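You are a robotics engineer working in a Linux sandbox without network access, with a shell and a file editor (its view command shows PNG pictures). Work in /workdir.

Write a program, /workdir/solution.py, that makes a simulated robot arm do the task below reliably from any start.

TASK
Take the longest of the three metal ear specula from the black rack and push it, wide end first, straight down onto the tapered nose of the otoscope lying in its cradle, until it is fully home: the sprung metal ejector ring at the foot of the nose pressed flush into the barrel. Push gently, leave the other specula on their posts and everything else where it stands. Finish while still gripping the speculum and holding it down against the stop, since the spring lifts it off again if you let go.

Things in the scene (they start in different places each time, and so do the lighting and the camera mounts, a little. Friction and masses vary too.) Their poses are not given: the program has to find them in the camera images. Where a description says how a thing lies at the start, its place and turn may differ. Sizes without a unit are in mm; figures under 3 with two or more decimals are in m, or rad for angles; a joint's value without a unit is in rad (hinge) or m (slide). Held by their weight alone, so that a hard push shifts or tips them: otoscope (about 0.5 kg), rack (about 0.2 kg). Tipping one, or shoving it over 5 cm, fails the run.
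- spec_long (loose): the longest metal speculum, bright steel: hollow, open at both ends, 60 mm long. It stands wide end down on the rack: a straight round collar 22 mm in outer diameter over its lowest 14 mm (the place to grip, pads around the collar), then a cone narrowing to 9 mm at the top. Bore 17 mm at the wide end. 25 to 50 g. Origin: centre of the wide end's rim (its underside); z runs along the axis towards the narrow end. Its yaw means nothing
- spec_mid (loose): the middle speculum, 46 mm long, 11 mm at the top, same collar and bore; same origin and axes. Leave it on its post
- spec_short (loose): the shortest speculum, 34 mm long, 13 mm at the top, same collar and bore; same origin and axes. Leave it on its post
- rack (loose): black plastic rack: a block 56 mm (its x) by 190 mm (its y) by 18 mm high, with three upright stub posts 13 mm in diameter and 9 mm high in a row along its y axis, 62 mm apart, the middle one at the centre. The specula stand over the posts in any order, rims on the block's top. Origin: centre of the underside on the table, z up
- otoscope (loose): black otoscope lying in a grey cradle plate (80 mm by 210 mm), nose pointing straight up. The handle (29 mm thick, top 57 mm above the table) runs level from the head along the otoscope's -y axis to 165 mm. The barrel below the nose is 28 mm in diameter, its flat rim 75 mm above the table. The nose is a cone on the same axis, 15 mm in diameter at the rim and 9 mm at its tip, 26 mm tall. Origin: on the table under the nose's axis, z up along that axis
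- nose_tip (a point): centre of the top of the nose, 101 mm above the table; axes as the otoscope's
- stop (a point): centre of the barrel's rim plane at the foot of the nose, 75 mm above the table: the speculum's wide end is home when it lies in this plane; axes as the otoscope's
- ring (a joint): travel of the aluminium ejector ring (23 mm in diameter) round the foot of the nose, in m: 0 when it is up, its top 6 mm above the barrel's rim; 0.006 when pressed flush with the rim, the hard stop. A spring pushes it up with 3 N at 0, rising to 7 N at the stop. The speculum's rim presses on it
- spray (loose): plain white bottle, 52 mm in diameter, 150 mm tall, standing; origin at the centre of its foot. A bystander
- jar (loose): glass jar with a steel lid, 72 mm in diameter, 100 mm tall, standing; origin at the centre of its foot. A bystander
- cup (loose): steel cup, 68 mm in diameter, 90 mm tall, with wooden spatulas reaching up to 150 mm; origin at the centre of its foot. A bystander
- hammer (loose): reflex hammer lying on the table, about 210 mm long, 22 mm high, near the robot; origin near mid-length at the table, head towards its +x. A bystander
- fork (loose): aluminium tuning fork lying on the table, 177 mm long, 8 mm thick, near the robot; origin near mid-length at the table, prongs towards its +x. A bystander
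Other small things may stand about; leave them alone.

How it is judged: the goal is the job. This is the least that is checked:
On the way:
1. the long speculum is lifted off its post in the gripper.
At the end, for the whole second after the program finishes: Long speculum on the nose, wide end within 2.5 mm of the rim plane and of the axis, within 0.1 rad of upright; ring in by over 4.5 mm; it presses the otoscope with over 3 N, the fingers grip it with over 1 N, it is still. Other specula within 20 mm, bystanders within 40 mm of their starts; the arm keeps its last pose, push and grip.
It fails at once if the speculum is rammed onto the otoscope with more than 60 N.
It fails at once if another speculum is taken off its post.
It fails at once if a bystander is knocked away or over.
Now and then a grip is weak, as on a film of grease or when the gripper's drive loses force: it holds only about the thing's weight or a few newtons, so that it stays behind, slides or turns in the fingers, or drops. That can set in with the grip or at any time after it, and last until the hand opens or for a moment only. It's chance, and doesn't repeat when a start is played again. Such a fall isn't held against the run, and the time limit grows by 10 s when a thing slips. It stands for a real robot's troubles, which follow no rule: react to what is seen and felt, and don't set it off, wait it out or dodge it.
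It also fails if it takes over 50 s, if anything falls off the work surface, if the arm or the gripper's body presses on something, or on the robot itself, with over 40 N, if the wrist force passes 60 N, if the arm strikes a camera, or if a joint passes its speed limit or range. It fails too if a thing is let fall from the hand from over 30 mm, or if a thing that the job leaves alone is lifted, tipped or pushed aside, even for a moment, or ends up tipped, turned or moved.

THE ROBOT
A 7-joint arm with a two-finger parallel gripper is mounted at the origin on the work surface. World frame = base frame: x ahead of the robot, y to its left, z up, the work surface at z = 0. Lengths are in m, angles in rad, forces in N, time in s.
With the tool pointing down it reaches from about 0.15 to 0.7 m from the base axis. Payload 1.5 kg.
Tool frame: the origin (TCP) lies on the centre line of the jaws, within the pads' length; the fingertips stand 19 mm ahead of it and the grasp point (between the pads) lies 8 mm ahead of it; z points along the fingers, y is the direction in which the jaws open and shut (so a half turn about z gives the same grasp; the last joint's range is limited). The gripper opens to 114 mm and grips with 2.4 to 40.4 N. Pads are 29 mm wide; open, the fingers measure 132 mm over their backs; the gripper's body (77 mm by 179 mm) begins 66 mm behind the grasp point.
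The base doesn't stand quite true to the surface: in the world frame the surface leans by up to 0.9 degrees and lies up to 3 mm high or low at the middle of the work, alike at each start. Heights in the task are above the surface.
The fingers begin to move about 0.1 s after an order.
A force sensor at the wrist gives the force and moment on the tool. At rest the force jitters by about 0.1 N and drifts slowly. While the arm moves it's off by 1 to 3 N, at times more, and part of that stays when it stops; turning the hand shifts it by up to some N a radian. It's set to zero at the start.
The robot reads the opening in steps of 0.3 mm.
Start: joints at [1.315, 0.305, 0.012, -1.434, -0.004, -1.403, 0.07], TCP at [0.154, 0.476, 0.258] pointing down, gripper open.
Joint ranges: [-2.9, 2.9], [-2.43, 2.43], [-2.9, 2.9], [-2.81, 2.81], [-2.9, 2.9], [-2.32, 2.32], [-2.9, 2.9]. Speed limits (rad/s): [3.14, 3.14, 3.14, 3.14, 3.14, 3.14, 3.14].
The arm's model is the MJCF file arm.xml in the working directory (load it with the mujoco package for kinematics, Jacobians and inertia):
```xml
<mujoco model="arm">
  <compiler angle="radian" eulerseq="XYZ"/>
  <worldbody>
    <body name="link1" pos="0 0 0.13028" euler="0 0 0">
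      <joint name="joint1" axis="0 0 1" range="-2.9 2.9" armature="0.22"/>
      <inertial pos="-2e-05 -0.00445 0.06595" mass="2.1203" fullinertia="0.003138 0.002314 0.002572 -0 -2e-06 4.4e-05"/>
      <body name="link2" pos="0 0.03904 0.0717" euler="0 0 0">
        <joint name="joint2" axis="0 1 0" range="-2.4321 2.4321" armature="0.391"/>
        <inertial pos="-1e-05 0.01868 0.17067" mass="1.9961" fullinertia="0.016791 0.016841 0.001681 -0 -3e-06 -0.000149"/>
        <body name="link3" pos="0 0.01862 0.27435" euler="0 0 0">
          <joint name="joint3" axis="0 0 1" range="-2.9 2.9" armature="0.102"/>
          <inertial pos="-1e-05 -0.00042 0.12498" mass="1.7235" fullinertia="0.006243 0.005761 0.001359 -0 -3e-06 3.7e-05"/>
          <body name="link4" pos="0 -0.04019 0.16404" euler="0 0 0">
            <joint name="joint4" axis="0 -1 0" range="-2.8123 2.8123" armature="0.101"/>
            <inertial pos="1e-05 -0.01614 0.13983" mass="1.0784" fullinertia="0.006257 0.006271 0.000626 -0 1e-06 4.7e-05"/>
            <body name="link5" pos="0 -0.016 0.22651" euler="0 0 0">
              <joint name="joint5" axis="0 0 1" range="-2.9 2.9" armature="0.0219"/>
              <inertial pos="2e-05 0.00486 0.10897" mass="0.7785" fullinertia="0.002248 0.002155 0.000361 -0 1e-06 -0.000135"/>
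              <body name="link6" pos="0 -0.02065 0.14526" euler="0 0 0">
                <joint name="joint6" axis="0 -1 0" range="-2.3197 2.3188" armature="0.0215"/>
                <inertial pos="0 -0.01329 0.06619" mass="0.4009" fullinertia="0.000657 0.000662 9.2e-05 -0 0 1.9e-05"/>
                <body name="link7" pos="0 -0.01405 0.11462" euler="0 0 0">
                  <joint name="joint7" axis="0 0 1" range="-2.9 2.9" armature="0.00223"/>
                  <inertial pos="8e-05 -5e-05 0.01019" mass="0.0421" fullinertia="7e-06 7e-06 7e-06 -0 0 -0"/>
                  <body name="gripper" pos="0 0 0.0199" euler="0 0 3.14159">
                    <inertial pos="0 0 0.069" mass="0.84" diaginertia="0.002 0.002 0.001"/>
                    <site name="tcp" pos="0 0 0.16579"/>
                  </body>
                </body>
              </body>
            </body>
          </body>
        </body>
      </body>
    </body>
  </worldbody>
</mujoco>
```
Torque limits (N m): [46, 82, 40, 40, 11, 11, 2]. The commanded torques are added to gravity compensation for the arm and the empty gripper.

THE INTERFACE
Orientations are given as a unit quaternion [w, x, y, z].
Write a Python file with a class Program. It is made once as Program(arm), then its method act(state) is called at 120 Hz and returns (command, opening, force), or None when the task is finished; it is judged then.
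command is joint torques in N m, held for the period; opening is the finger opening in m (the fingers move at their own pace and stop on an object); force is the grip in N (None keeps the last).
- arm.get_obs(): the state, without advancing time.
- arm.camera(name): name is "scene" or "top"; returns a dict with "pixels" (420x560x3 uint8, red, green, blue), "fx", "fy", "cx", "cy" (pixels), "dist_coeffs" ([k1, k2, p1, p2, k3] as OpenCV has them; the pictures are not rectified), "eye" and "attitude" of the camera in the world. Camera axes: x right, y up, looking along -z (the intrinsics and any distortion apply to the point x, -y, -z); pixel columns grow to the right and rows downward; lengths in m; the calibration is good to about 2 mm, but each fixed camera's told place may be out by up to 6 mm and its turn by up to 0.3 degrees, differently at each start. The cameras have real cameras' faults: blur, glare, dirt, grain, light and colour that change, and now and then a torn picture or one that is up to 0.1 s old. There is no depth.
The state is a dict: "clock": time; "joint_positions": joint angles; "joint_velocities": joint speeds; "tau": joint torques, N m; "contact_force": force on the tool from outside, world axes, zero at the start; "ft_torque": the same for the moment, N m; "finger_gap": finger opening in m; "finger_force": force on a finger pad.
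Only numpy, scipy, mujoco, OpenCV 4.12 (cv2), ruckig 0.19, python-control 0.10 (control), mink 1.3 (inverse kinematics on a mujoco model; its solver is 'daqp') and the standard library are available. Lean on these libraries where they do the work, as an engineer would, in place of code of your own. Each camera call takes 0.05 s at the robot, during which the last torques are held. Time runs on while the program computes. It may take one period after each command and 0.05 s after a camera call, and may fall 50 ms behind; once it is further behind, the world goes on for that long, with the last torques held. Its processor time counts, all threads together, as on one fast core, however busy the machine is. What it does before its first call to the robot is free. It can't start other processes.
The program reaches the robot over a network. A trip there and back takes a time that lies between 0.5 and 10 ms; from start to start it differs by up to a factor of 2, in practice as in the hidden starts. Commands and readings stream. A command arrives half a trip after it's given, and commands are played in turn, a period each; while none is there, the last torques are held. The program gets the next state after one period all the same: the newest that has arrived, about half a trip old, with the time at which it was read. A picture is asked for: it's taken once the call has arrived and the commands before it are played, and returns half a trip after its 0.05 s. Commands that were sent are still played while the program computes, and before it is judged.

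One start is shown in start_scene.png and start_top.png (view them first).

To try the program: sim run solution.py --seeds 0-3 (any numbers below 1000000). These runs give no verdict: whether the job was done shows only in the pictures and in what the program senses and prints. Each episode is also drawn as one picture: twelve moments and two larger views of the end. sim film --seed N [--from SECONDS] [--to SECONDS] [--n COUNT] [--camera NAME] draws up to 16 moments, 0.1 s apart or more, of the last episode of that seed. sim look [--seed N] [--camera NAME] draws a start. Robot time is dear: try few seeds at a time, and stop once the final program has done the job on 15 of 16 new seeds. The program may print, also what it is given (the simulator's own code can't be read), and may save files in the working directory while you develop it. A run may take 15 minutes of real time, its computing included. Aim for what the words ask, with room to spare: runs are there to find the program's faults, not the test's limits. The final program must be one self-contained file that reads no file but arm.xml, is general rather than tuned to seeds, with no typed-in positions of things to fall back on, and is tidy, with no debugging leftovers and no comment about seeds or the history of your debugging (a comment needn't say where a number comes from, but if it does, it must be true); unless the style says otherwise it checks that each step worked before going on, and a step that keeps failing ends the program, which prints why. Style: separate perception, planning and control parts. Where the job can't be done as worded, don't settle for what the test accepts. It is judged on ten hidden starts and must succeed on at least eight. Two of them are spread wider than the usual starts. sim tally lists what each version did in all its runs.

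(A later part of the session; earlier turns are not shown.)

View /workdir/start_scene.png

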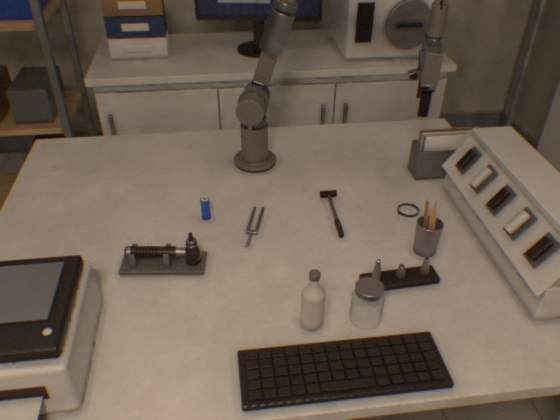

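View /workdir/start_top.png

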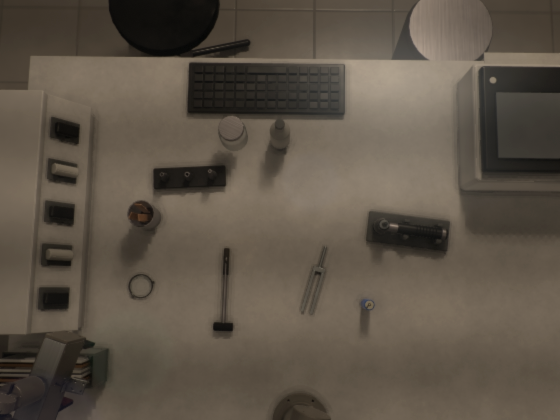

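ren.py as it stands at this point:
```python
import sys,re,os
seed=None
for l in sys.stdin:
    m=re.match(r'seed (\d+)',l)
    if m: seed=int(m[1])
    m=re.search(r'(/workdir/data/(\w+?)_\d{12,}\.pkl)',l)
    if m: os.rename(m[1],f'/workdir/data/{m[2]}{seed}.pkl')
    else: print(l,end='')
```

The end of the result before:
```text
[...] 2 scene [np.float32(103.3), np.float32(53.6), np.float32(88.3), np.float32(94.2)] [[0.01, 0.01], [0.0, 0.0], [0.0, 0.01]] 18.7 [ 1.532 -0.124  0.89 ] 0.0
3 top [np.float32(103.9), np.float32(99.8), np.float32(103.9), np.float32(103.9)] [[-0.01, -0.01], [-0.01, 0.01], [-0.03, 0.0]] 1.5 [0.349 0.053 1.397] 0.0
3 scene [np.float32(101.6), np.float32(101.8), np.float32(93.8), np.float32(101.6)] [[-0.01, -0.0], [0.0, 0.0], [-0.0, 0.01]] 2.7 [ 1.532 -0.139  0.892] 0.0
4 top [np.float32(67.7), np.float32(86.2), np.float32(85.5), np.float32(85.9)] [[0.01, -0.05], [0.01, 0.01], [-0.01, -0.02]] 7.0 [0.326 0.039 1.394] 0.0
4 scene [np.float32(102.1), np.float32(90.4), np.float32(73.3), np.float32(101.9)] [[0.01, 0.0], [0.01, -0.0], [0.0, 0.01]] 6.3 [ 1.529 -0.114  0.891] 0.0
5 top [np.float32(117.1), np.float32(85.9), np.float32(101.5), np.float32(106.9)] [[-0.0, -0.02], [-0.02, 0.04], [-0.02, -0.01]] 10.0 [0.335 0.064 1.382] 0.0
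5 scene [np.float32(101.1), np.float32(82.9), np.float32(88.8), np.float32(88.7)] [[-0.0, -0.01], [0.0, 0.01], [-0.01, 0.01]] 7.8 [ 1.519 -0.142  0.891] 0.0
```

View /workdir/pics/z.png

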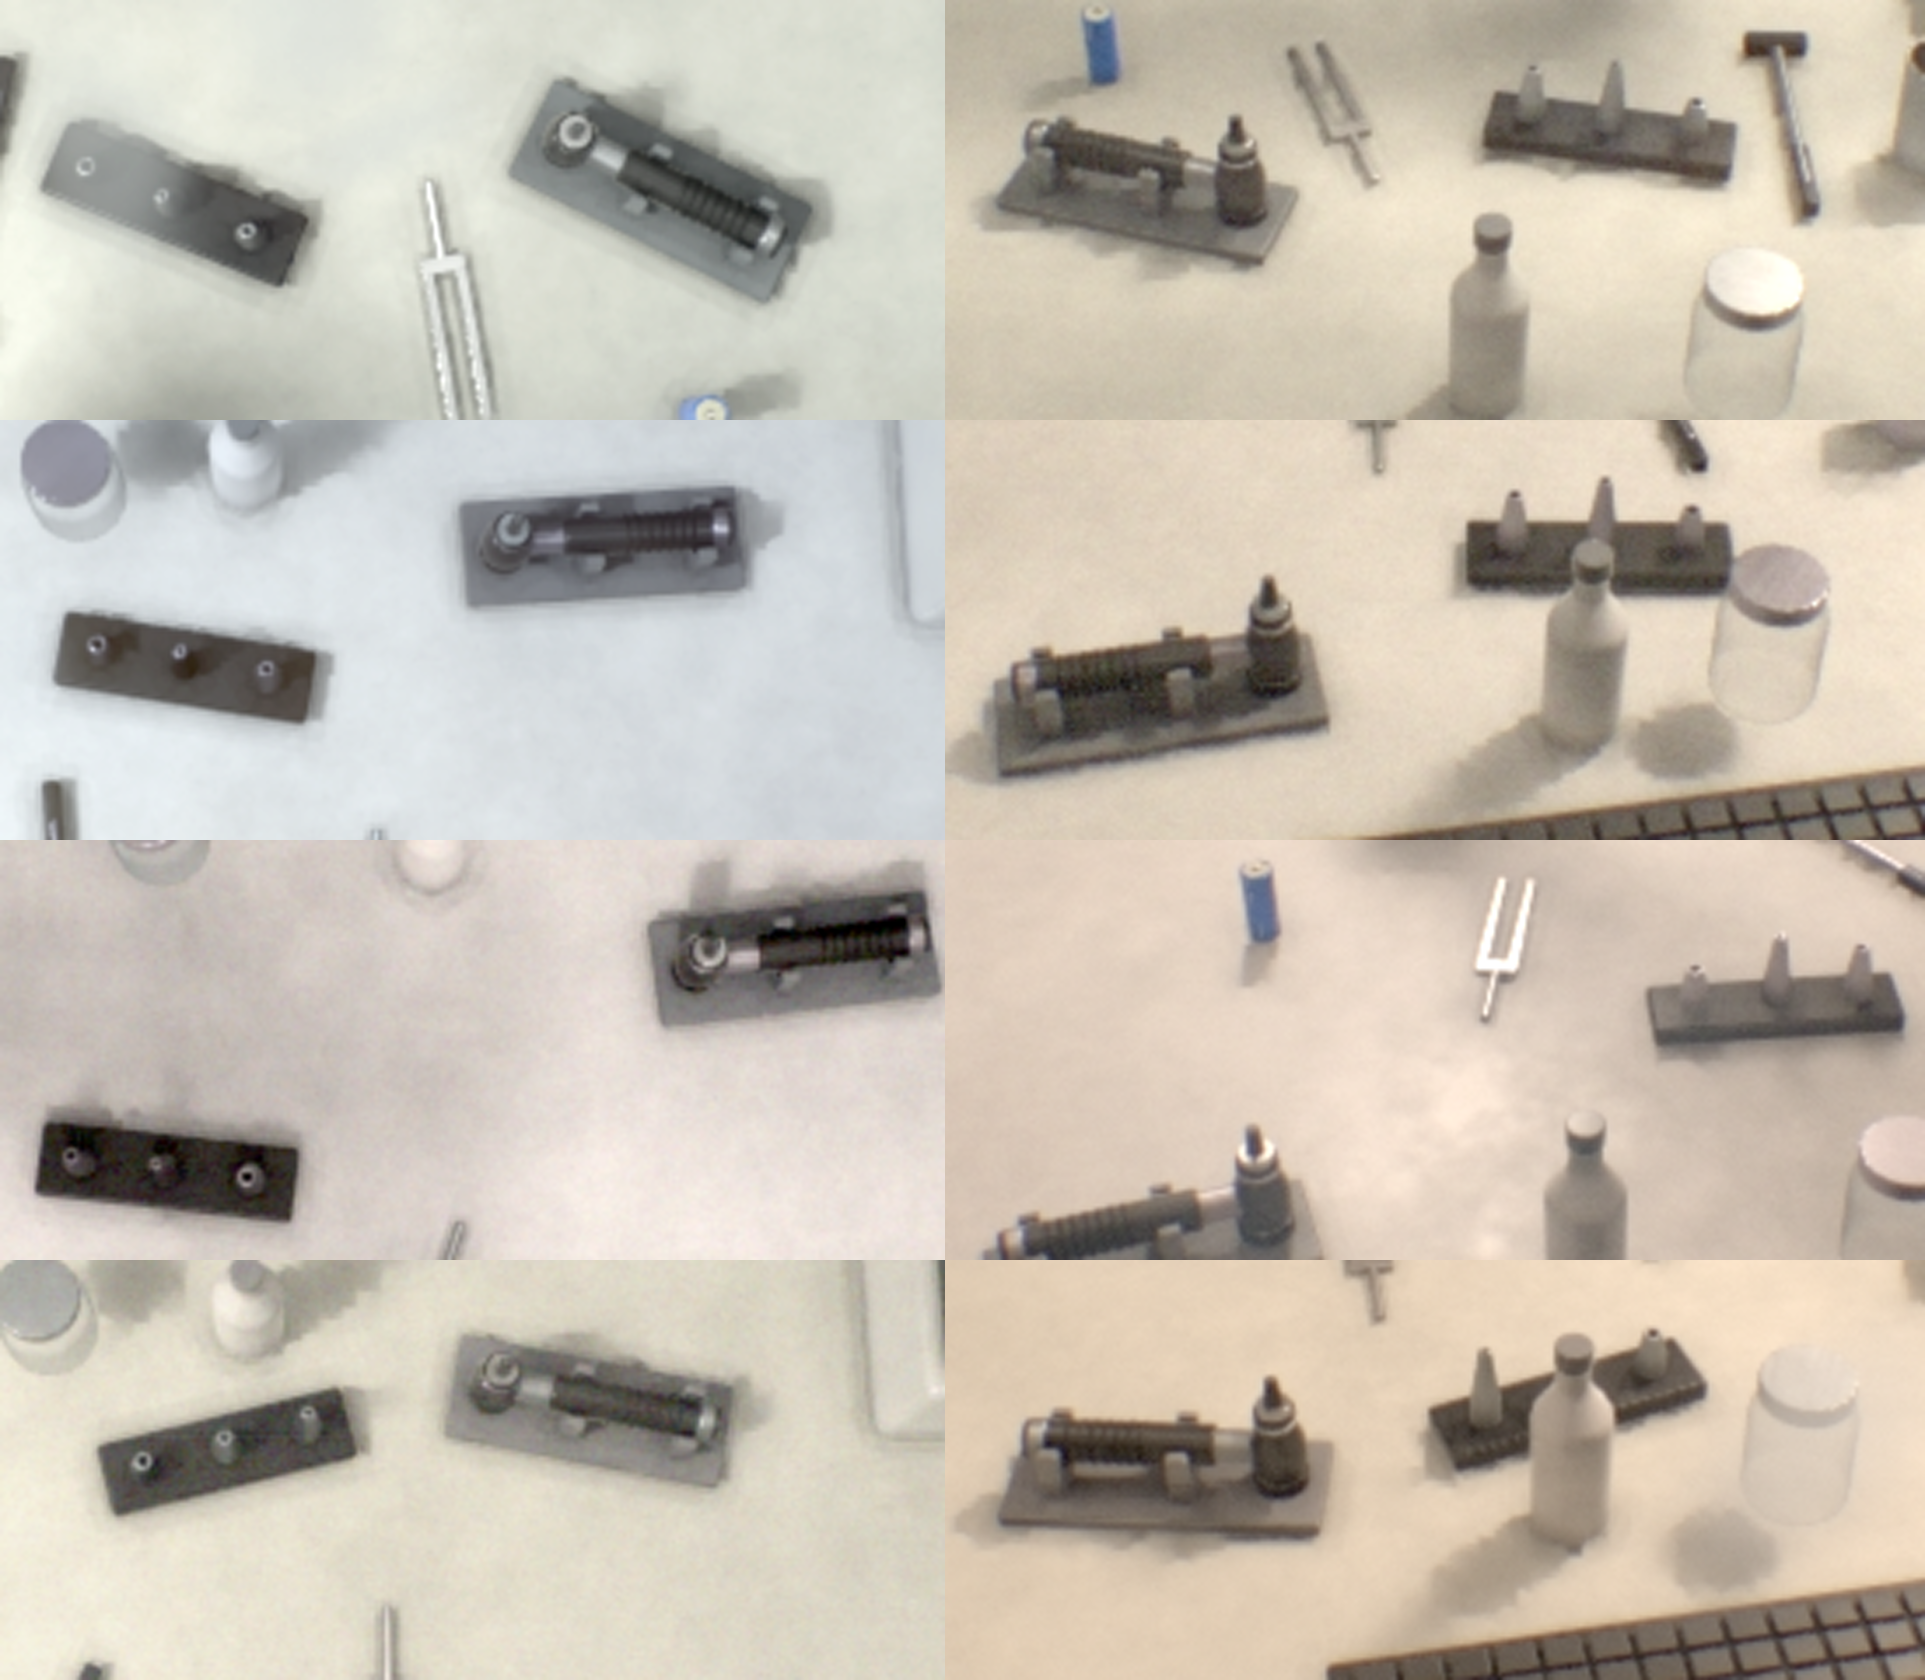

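```bash
cd /workdir; cat > per.py <<'E'
import itertools
import cv2
import numpy as np
from scipy import ndimage, optimize
from scipy.spatial.transform import Rotation
cv2.setNumThreads(1)

def heading(yaw):
    return np.array([np.cos(yaw), np.sin(yaw)])

def rot2(yaw):
    c, s = np.cos(yaw), np.sin(yaw)
    return np.array([[c, -s], [s, c]])

class View:
    """Several pictures of one camera merged into one, with the camera's geometry."""
    def __init__(self, frames):
        first = frames[0]
        self.eye = np.array(first["eye"], float)
        turn = Rotation.from_quat(first["attitude"], scalar_first=True).as_matrix()
        self.axes = turn * [1, -1, -1]
        self.focal = np.array([first["fx"], first["fy"]])
        self.centre = np.array([first["cx"], first["cy"]])
        self.dist = np.array(first["dist_coeffs"], float)
        greys = [cv2.cvtColor(f["pixels"].astype(np.float32), cv2.COLOR_RGB2GRAY) for f in frames]
        self.grey = np.median([g / max(g.mean(), 1) for g in greys], axis=0).astype(np.float32)
        self.log = np.log(self.grey + 0.08)

    def project(self, points):
        local = (np.asarray(points, float) - self.eye) @ self.axes
        x, y = local[..., 0] / local[..., 2], local[..., 1] / local[..., 2]
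        k1, k2, p1, p2, k3 = self.dist
        r2 = x * x + y * y
        radial = 1 + r2 * (k1 + r2 * (k2 + r2 * k3))
        return np.stack([x * radial + 2 * p1 * x * y + p2 * (r2 + 2 * x * x),
                         y * radial + p1 * (r2 + 2 * y * y) + 2 * p2 * x * y], -1) * self.focal + self.centre

    def sample(self, image, points):
        uv = self.project(points).astype(np.float32)
        flat = uv.reshape(-1, uv.shape[-2], 2)
        return cv2.remap(image, flat, None, cv2.INTER_CUBIC, borderMode=cv2.BORDER_REPLICATE).reshape(uv.shape[:-1])

def lift(xy, z):
    xy = np.asarray(xy, float)
    return np.concatenate([xy, np.broadcast_to(z, xy.shape[:-1])[..., None]], -1)

CELL=0.003
GRID=np.stack(np.meshgrid(np.arange(0.08,0.80,CELL),np.arange(-0.62,0.62,CELL),indexing='ij'),-1)

def find_slabs(top, sizes):
    ortho = top.sample(top.log, lift(GRID, 0.01))
    n=int(1.5*max(ortho.shape))//2*2
    h,w=ortho.shape
    best=[(-1e9,None)]*len(sizes)
    for yaw in np.radians(np.arange(-90,90,3)):
        pass

if __name__=='__main__':
    import pickle
    ims=[]
    for s in range(12,24):
        d=pickle.load(open(f'data/cap{s}.pkl','rb')); t=View(d['top'])
        o=t.sample(t.grey,lift(GRID,0.01))[::-1,::-1]
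        ims.append(np.clip(o*170,0,255).astype(np.uint8))
    cv2.imwrite('pics/z.png',np.vstack([np.hstack(ims[i*3:i*3+3]) for i in range(4)]))
E
python per.py
cat > mv.py <<'E'
import numpy as np, pickle, time, mujoco
from ruckig import Ruckig, InputParameter, Trajectory
class Program:
    def __init__(s, arm):
        s.arm=arm; s.m=mujoco.MjModel.from_xml_path('arm.xml'); s.d=mujoco.MjData(s.m)
        s.log=[]; s.pics=[]; s.g=s.run(); s.st=arm.get_obs(); s.I=np.zeros(7)
        s.qd=s.st['joint_positions'].copy(); s.vd=np.zeros(7); s.ad=np.zeros(7); s.op=0.114
    def ik(s,p,R,q):
        q=q.copy(); m,d=s.m,s.d
        from scipy.spatial.transform import Rotation as Ro
        for i in range(60):
            d.qpos[:]=q; mujoco.mj_kinematics(m,d); mujoco.mj_comPos(m,d)
            J=np.zeros((6,7)); mujoco.mj_jacSite(m,d,J[:3],J[3:],0)
            e=np.r_[p-d.site_xpos[0],Ro.from_matrix(R@d.site_xmat[0].reshape(3,3).T).as_rotvec()]
            J=np.vstack([J,np.eye(7)[2]]); e=np.r_[e,-q[2]]
            dq=np.linalg.solve(J,e); q+=dq*min(1,0.2/abs(dq).max())
        return q
    def goto(s,q,T):
        q0=s.qd.copy(); n=int(T*120)
        for i in range(1,n+1):
            u=i/n; s.qd=q0+(q-q0)*(10*u**3-15*u**4+6*u**5); s.vd=(q-q0)*30*u*u*(1-u)**2/T; s.ad=(q-q0)*60*u*(1-u)*(1-2*u)/T/T
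            yield
    def wait(s,T):
        for i in range(int(T*120)): yield
    def snap(s):
        s.pics.append((s.st,s.arm.camera('scene'),s.arm.camera('top'))); yield
    def run(s):
        R=lambda a:np.array([[np.cos(a),np.sin(a),0],[np.sin(a),-np.cos(a),0],[0,0,-1.]])
        s.d.qpos[:]=s.qd; mujoco.mj_kinematics(s.m,s.d); print(s.d.site_xpos,s.d.site_xmat.round(3))
        a0=np.arctan2(s.d.site_xmat[0][3],s.d.site_xmat[0][0])
        a=0 if abs(a0)<np.pi/2 else np.pi*np.sign(a0)
        yield from s.wait(.2)
        p=np.array([.45,0.05,.25]); q=s.ik(p,R(a),s.qd); print(q)
        yield from s.goto(q,2.); yield from s.wait(.8); yield from s.snap()
        s.op=0.03; yield from s.wait(1.2); yield from s.snap()
        for dp in ([.01,0,0],[0,0,0],[0,.01,0],[0,0,0],[0,0,-.03]):
            yield from s.goto(s.ik(p+dp,R(a),s.qd),1.); yield from s.wait(.4)
        s.op=0.
        yield from s.goto(s.ik(p,R(a+np.pi/2),s.qd),1.5); yield from s.wait(.5); yield from s.snap()
        s.op=0.05; yield from s.wait(.8); yield from s.snap()
    def act(s,st):
        s.st=st
        try: next(s.g)
        except StopIteration:
            fn='/workdir/data/mv_%d.pkl'%time.time_ns(); pickle.dump((s.log,s.pics),open(fn,'wb')); print(fn); return None
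        m,d=s.m,s.d; q=st['joint_positions']; v=st['joint_velocities']
        d.qpos[:]=q; d.qvel[:]=0; mujoco.mj_forward(m,d); M=np.zeros((7,7)); mujoco.mj_fullM(m,d,M) if False else None
        for i in range(7): mujoco.mj_mulM(m,d,M[i],np.eye(7)[i])
        w=20; e=s.qd-q
        s.I+=e/120
        tau=M@(s.ad+w*w*(e+4*s.I)+1.6*w*(s.vd-v))
        s.log.append((st,s.qd.copy(),s.vd.copy(),s.ad.copy(),tau,M))
        return tau,s.op,10.
E
sim run mv.py --seeds 0 | python ren.py
```

View /workdir/pics/z.png

```text
seed 0: ran (15.8 s)
  peaks (forces smoothed over 0.04 s; joint_speed as a share of its limit): {'wrist_N': 2.36, 'joint_speed': 0.69}
  printed:
    [[0.15093489 0.47603936 0.25348901]] [[ 0.305  0.952 -0.006  0.952 -0.305 -0.005 -0.006 -0.005 -1.   ]]
    [ 1.84116062e-01  2.03755368e-01  0.00000000e+00 -1.58665526e+00
     -2.08114523e-17 -1.35118203e+00  1.84118716e-01]
seed 0 drawn, picture: /workdir/pics/film_27_0.png
1 run
```

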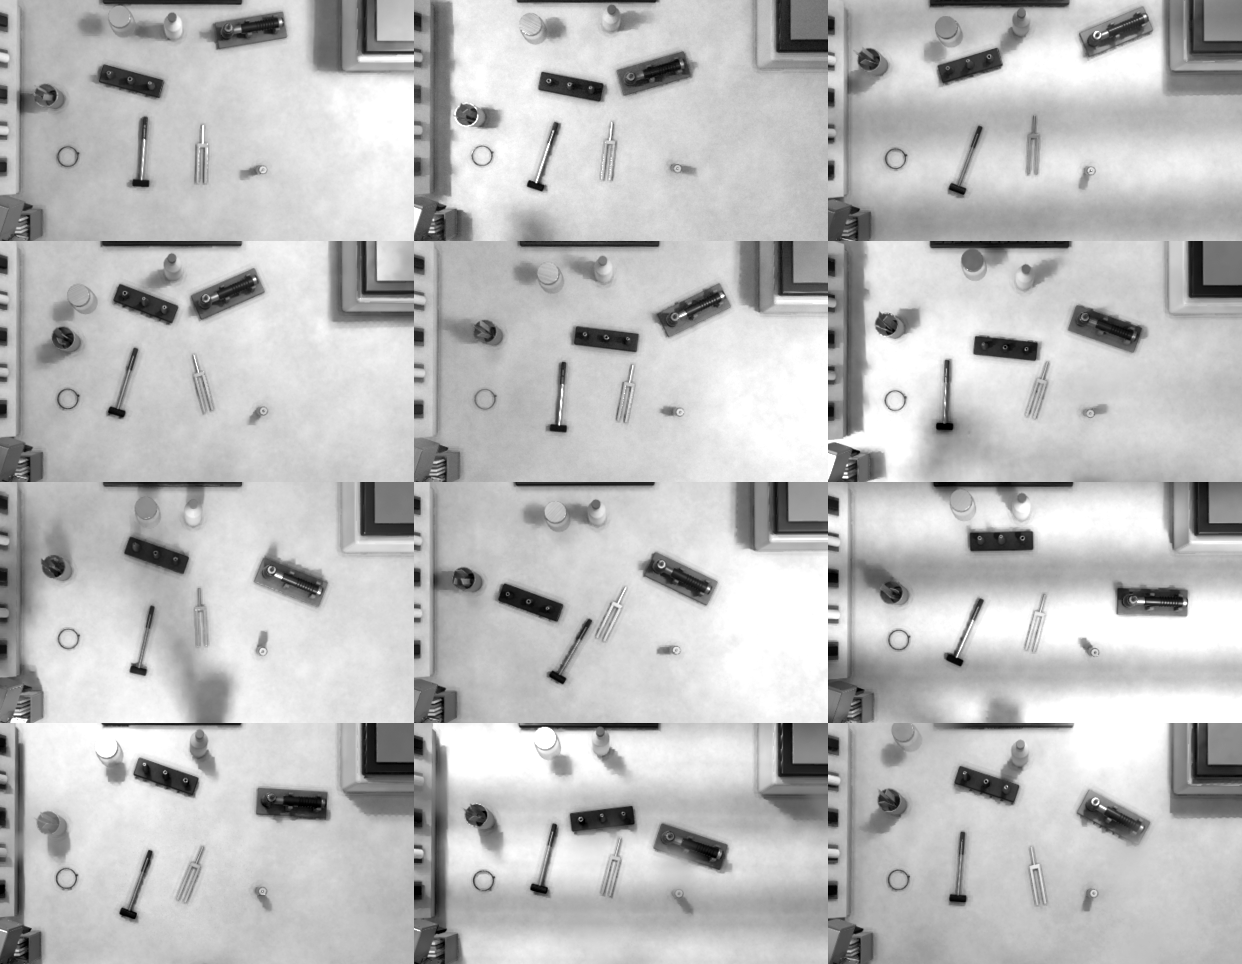

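```bash
cd /workdir; cat > pl.py <<'E'
import pickle,numpy as np,matplotlib; matplotlib.use('Agg'); import matplotlib.pyplot as P, cv2
log,pics=pickle.load(open('data/mv0.pkl','rb'))
g=lambda k:np.array([l[0][k] for l in log]); t=g('clock')
qd,vd,ad,tau=[np.array([l[i] for l in log]) for i in (1,2,3,4)]
f,a=P.subplots(7,3,figsize=(22,16))
for j in range(7):
    a[j,0].plot(t,1e3*(qd-g('joint_positions'))[:,j]); a[j,1].plot(t,tau[:,j]); b=a[j,1].twinx(); b.plot(t,np.clip(g('joint_velocities')[:,j],-.1,.1),'r',lw=.5)
for j in range(3): a[j,2].plot(t,g('contact_force')[:,j]); a[3,2].plot(t,g('ft_torque')[:,j])
a[4,2].plot(t,g('finger_gap')); a[5,2].plot(t,g('finger_force')); a[6,2].plot(t[1:],np.diff(t).clip(0,.02))
P.tight_layout(); P.savefig('pics/p.png',dpi=85)
print(np.diag(log[400][5]))
from per import *
import mujoco
m=mujoco.MjModel.from_xml_path('arm.xml'); d=mujoco.MjData(m)
rows=[]
for k in (1,2):
  r=[]
  for p in pics:
    d.qpos[:]=p[0]['joint_positions']; mujoco.mj_kinematics(m,d); v=View([p[k]]); uv=v.project(d.site_xpos[0]+[0,0,-.019]); c=uv.astype(int)-[40,60 if k==1 else 50]
    im=cv2.resize(p[k]['pixels'][c[1]:c[1]+80,c[0]:c[0]+80],None,fx=6,fy=6,interpolation=cv2.INTER_CUBIC)
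    cv2.circle(im,tuple(((uv-c+.5)*6).astype(int)),3,(255,0,0),-1); r.append(im)
  rows.append(np.hstack(r))
cv2.imwrite('pics/z.png',np.vstack(rows)[...,::-1])
E
python pl.py
```

View /workdir/pics/p.png

View /workdir/pics/z.png

View /workdir/pics/film_27_0.png

```text
[0.71399987 1.53068536 0.44706449 0.46837615 0.06180995 0.06137433
 0.003237  ]
```

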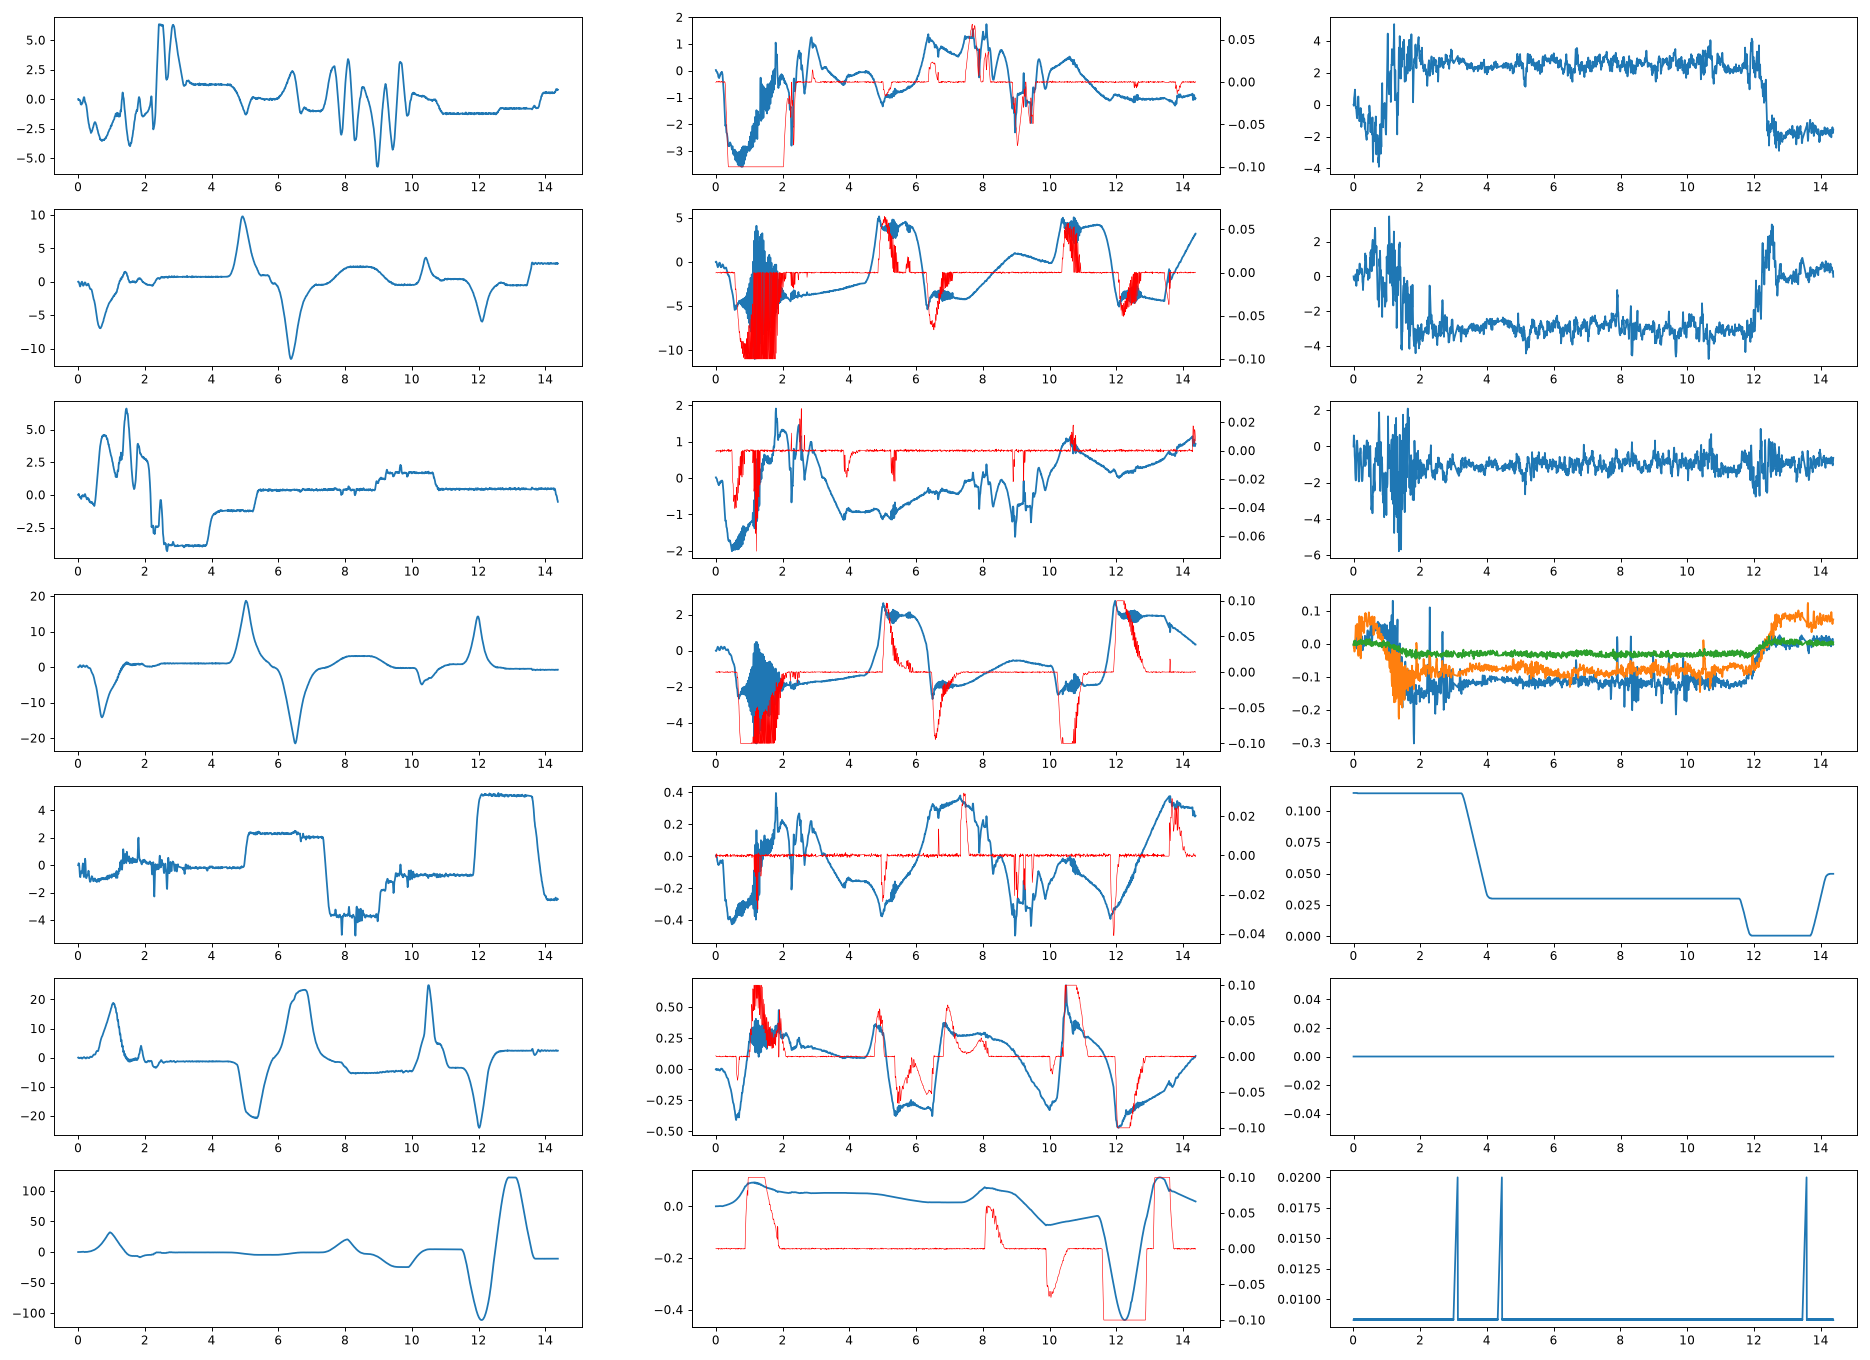

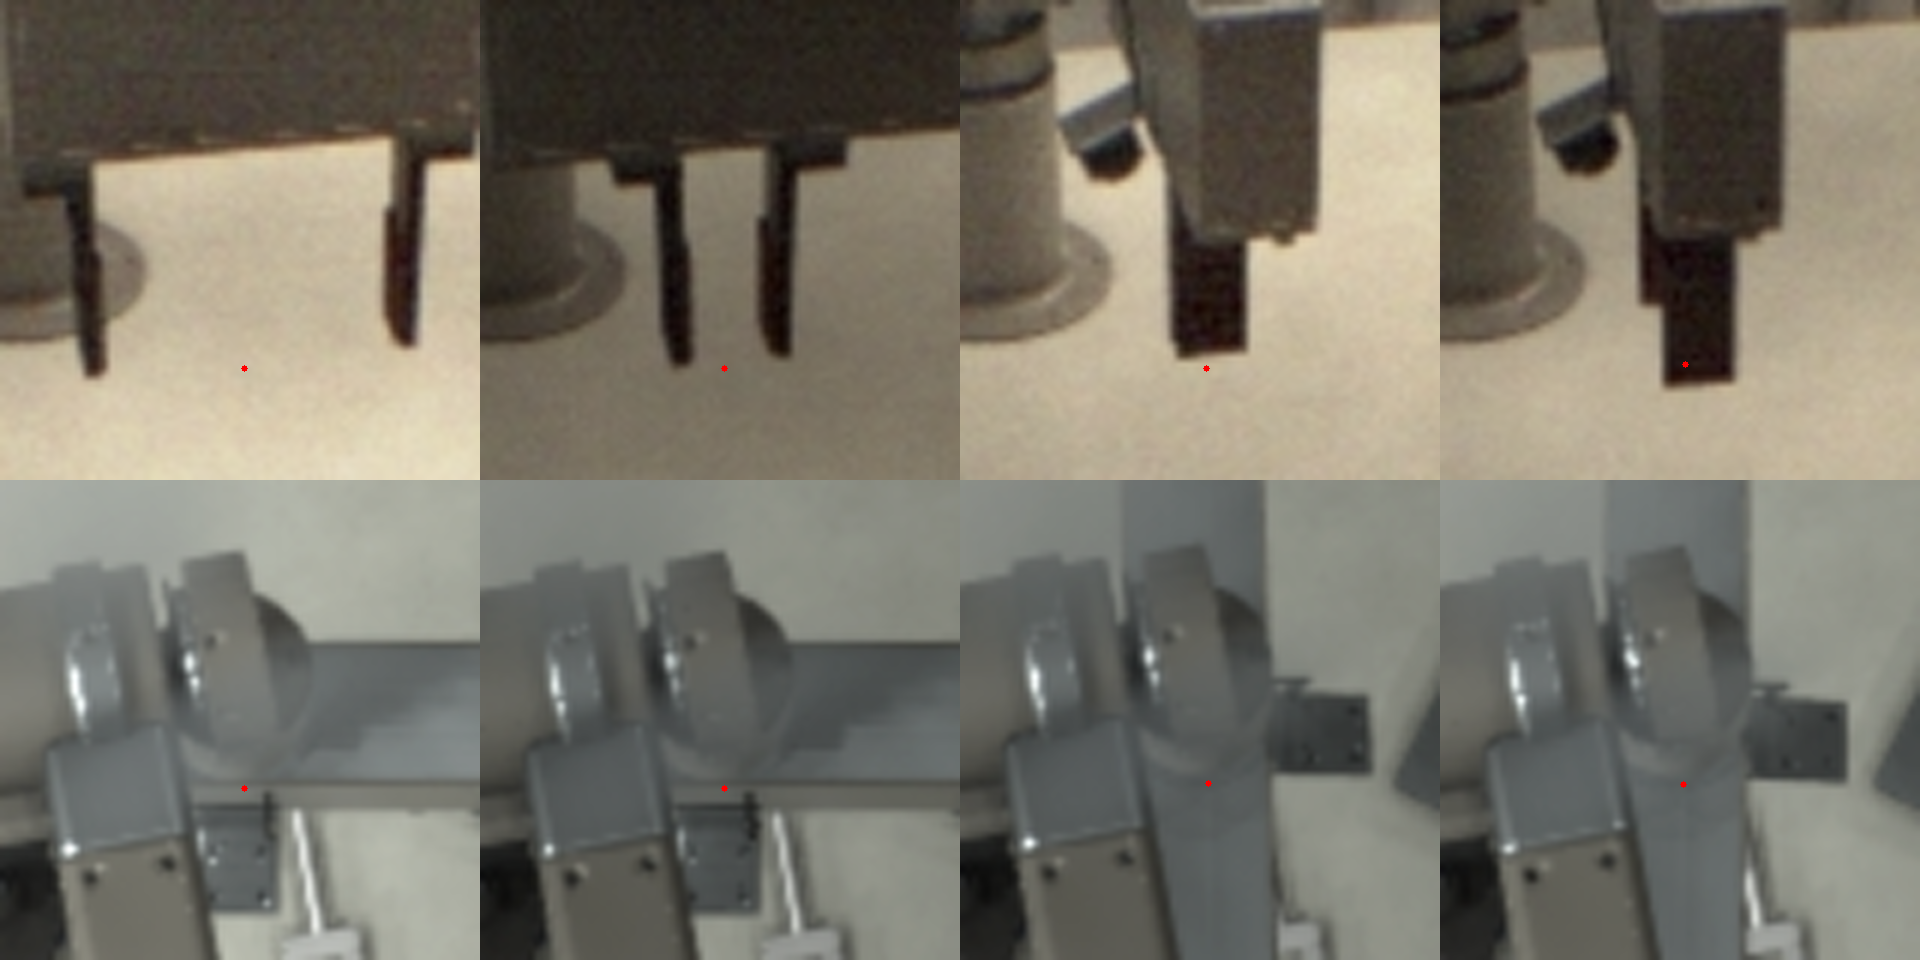

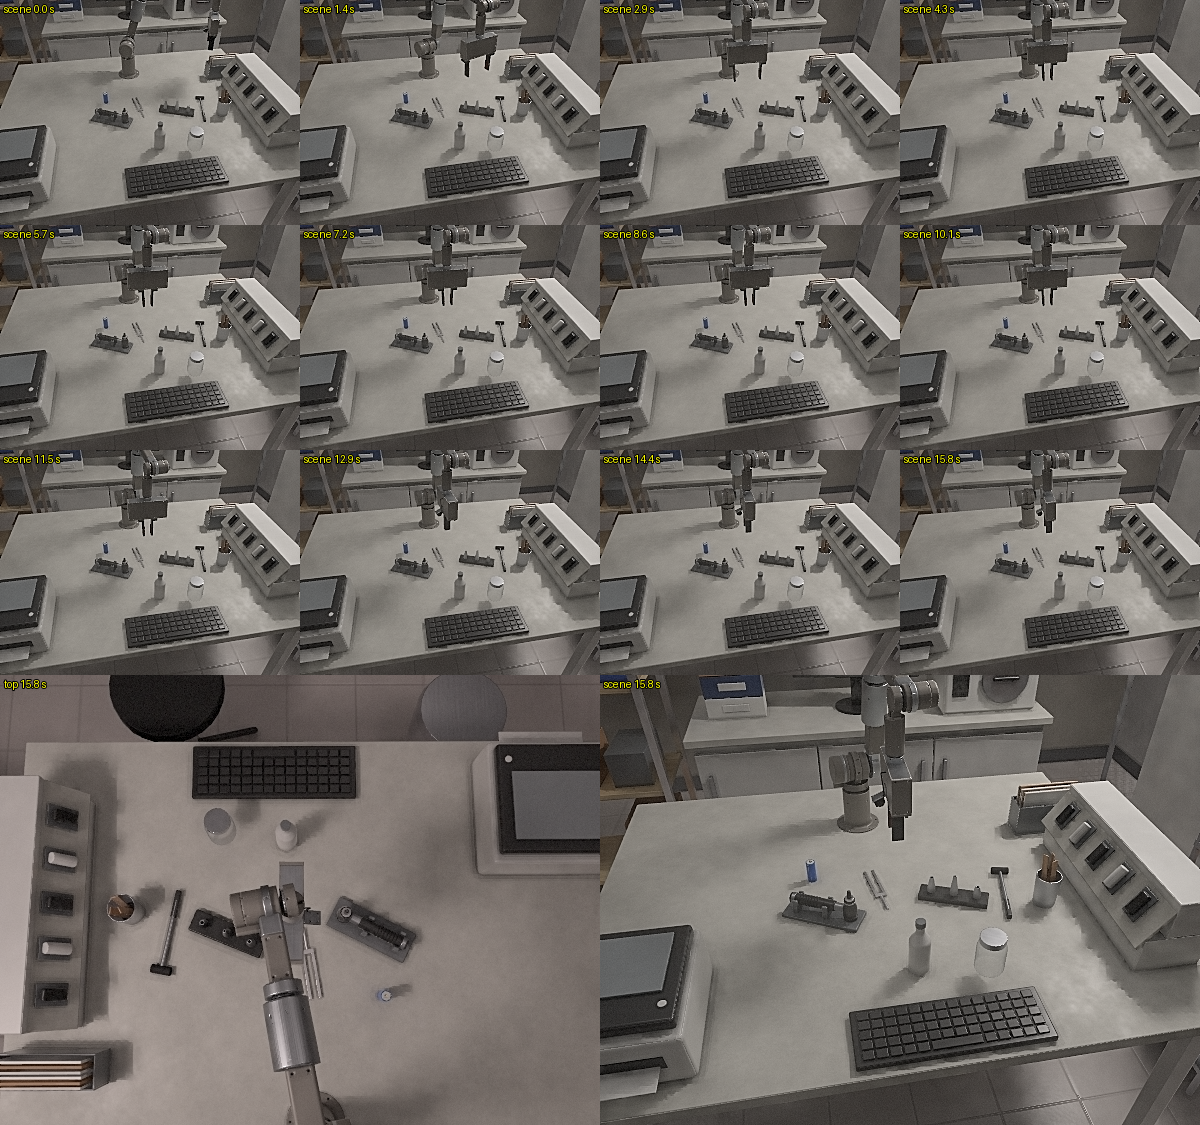

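```bash
cd /workdir; cat > pl2.py <<'E'
import pickle,numpy as np,matplotlib; matplotlib.use('Agg'); import matplotlib.pyplot as P, cv2
log,pics=pickle.load(open('data/mv0.pkl','rb'))
g=lambda k:np.array([l[0][k] for l in log]); t=g('clock')
qd,vd,ad,tau=[np.array([l[i] for l in log]) for i in (1,2,3,4)]
q=g('joint_positions'); v=g('joint_velocities'); tm=g('tau')
import mujoco
m=mujoco.MjModel.from_xml_path('arm.xml'); d=mujoco.MjData(m); G=[]
for x in q: d.qpos[:]=x; mujoco.mj_forward(m,d); G.append(d.qfrc_bias.copy())
G=np.array(G)
f,a=P.subplots(6,3,figsize=(22,16))
for c,(j,t0,t1) in enumerate([(1,1.0,1.5),(0,7.3,9),(3,4.5,6)]):
    k=(t>t0)&(t<t1)
    a[0,c].plot(t[k],q[k,j],'.-',t[k],qd[k,j]); a[1,c].plot(t[k],v[k,j],'.-',t[k],np.gradient(q[:,j],t)[k],t[k],vd[k,j]); a[2,c].plot(t[k],tau[k,j],'.-',t[k],(tm-G)[k,j],'.-')
    a[3,c].plot(t[k],g('contact_force')[k])
for j in range(6): a[4+j//3,j%3].plot(v[:,j],(tau-np.array([l[5]@l[3] for l in log]))[:,j],'.',ms=2)
P.tight_layout(); P.savefig('pics/p.png',dpi=85)
print(t[:10], np.std(v[420:500],0), np.std(q[1000:1020],0))
E
python pl2.py
```

View /workdir/pics/p.png

```text
[0.     0.0083 0.0167 0.025  0.0333 0.0417 0.05   0.0583 0.0667 0.075 ] [0.00039438 0.00035221 0.0054469  0.00037799 0.00046479 0.00036418
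 0.00037916] [3.97415790e-04 3.40287430e-05 2.72794622e-05 3.23124992e-05
 6.36173218e-05 4.74322703e-05 1.47784077e-04]
```

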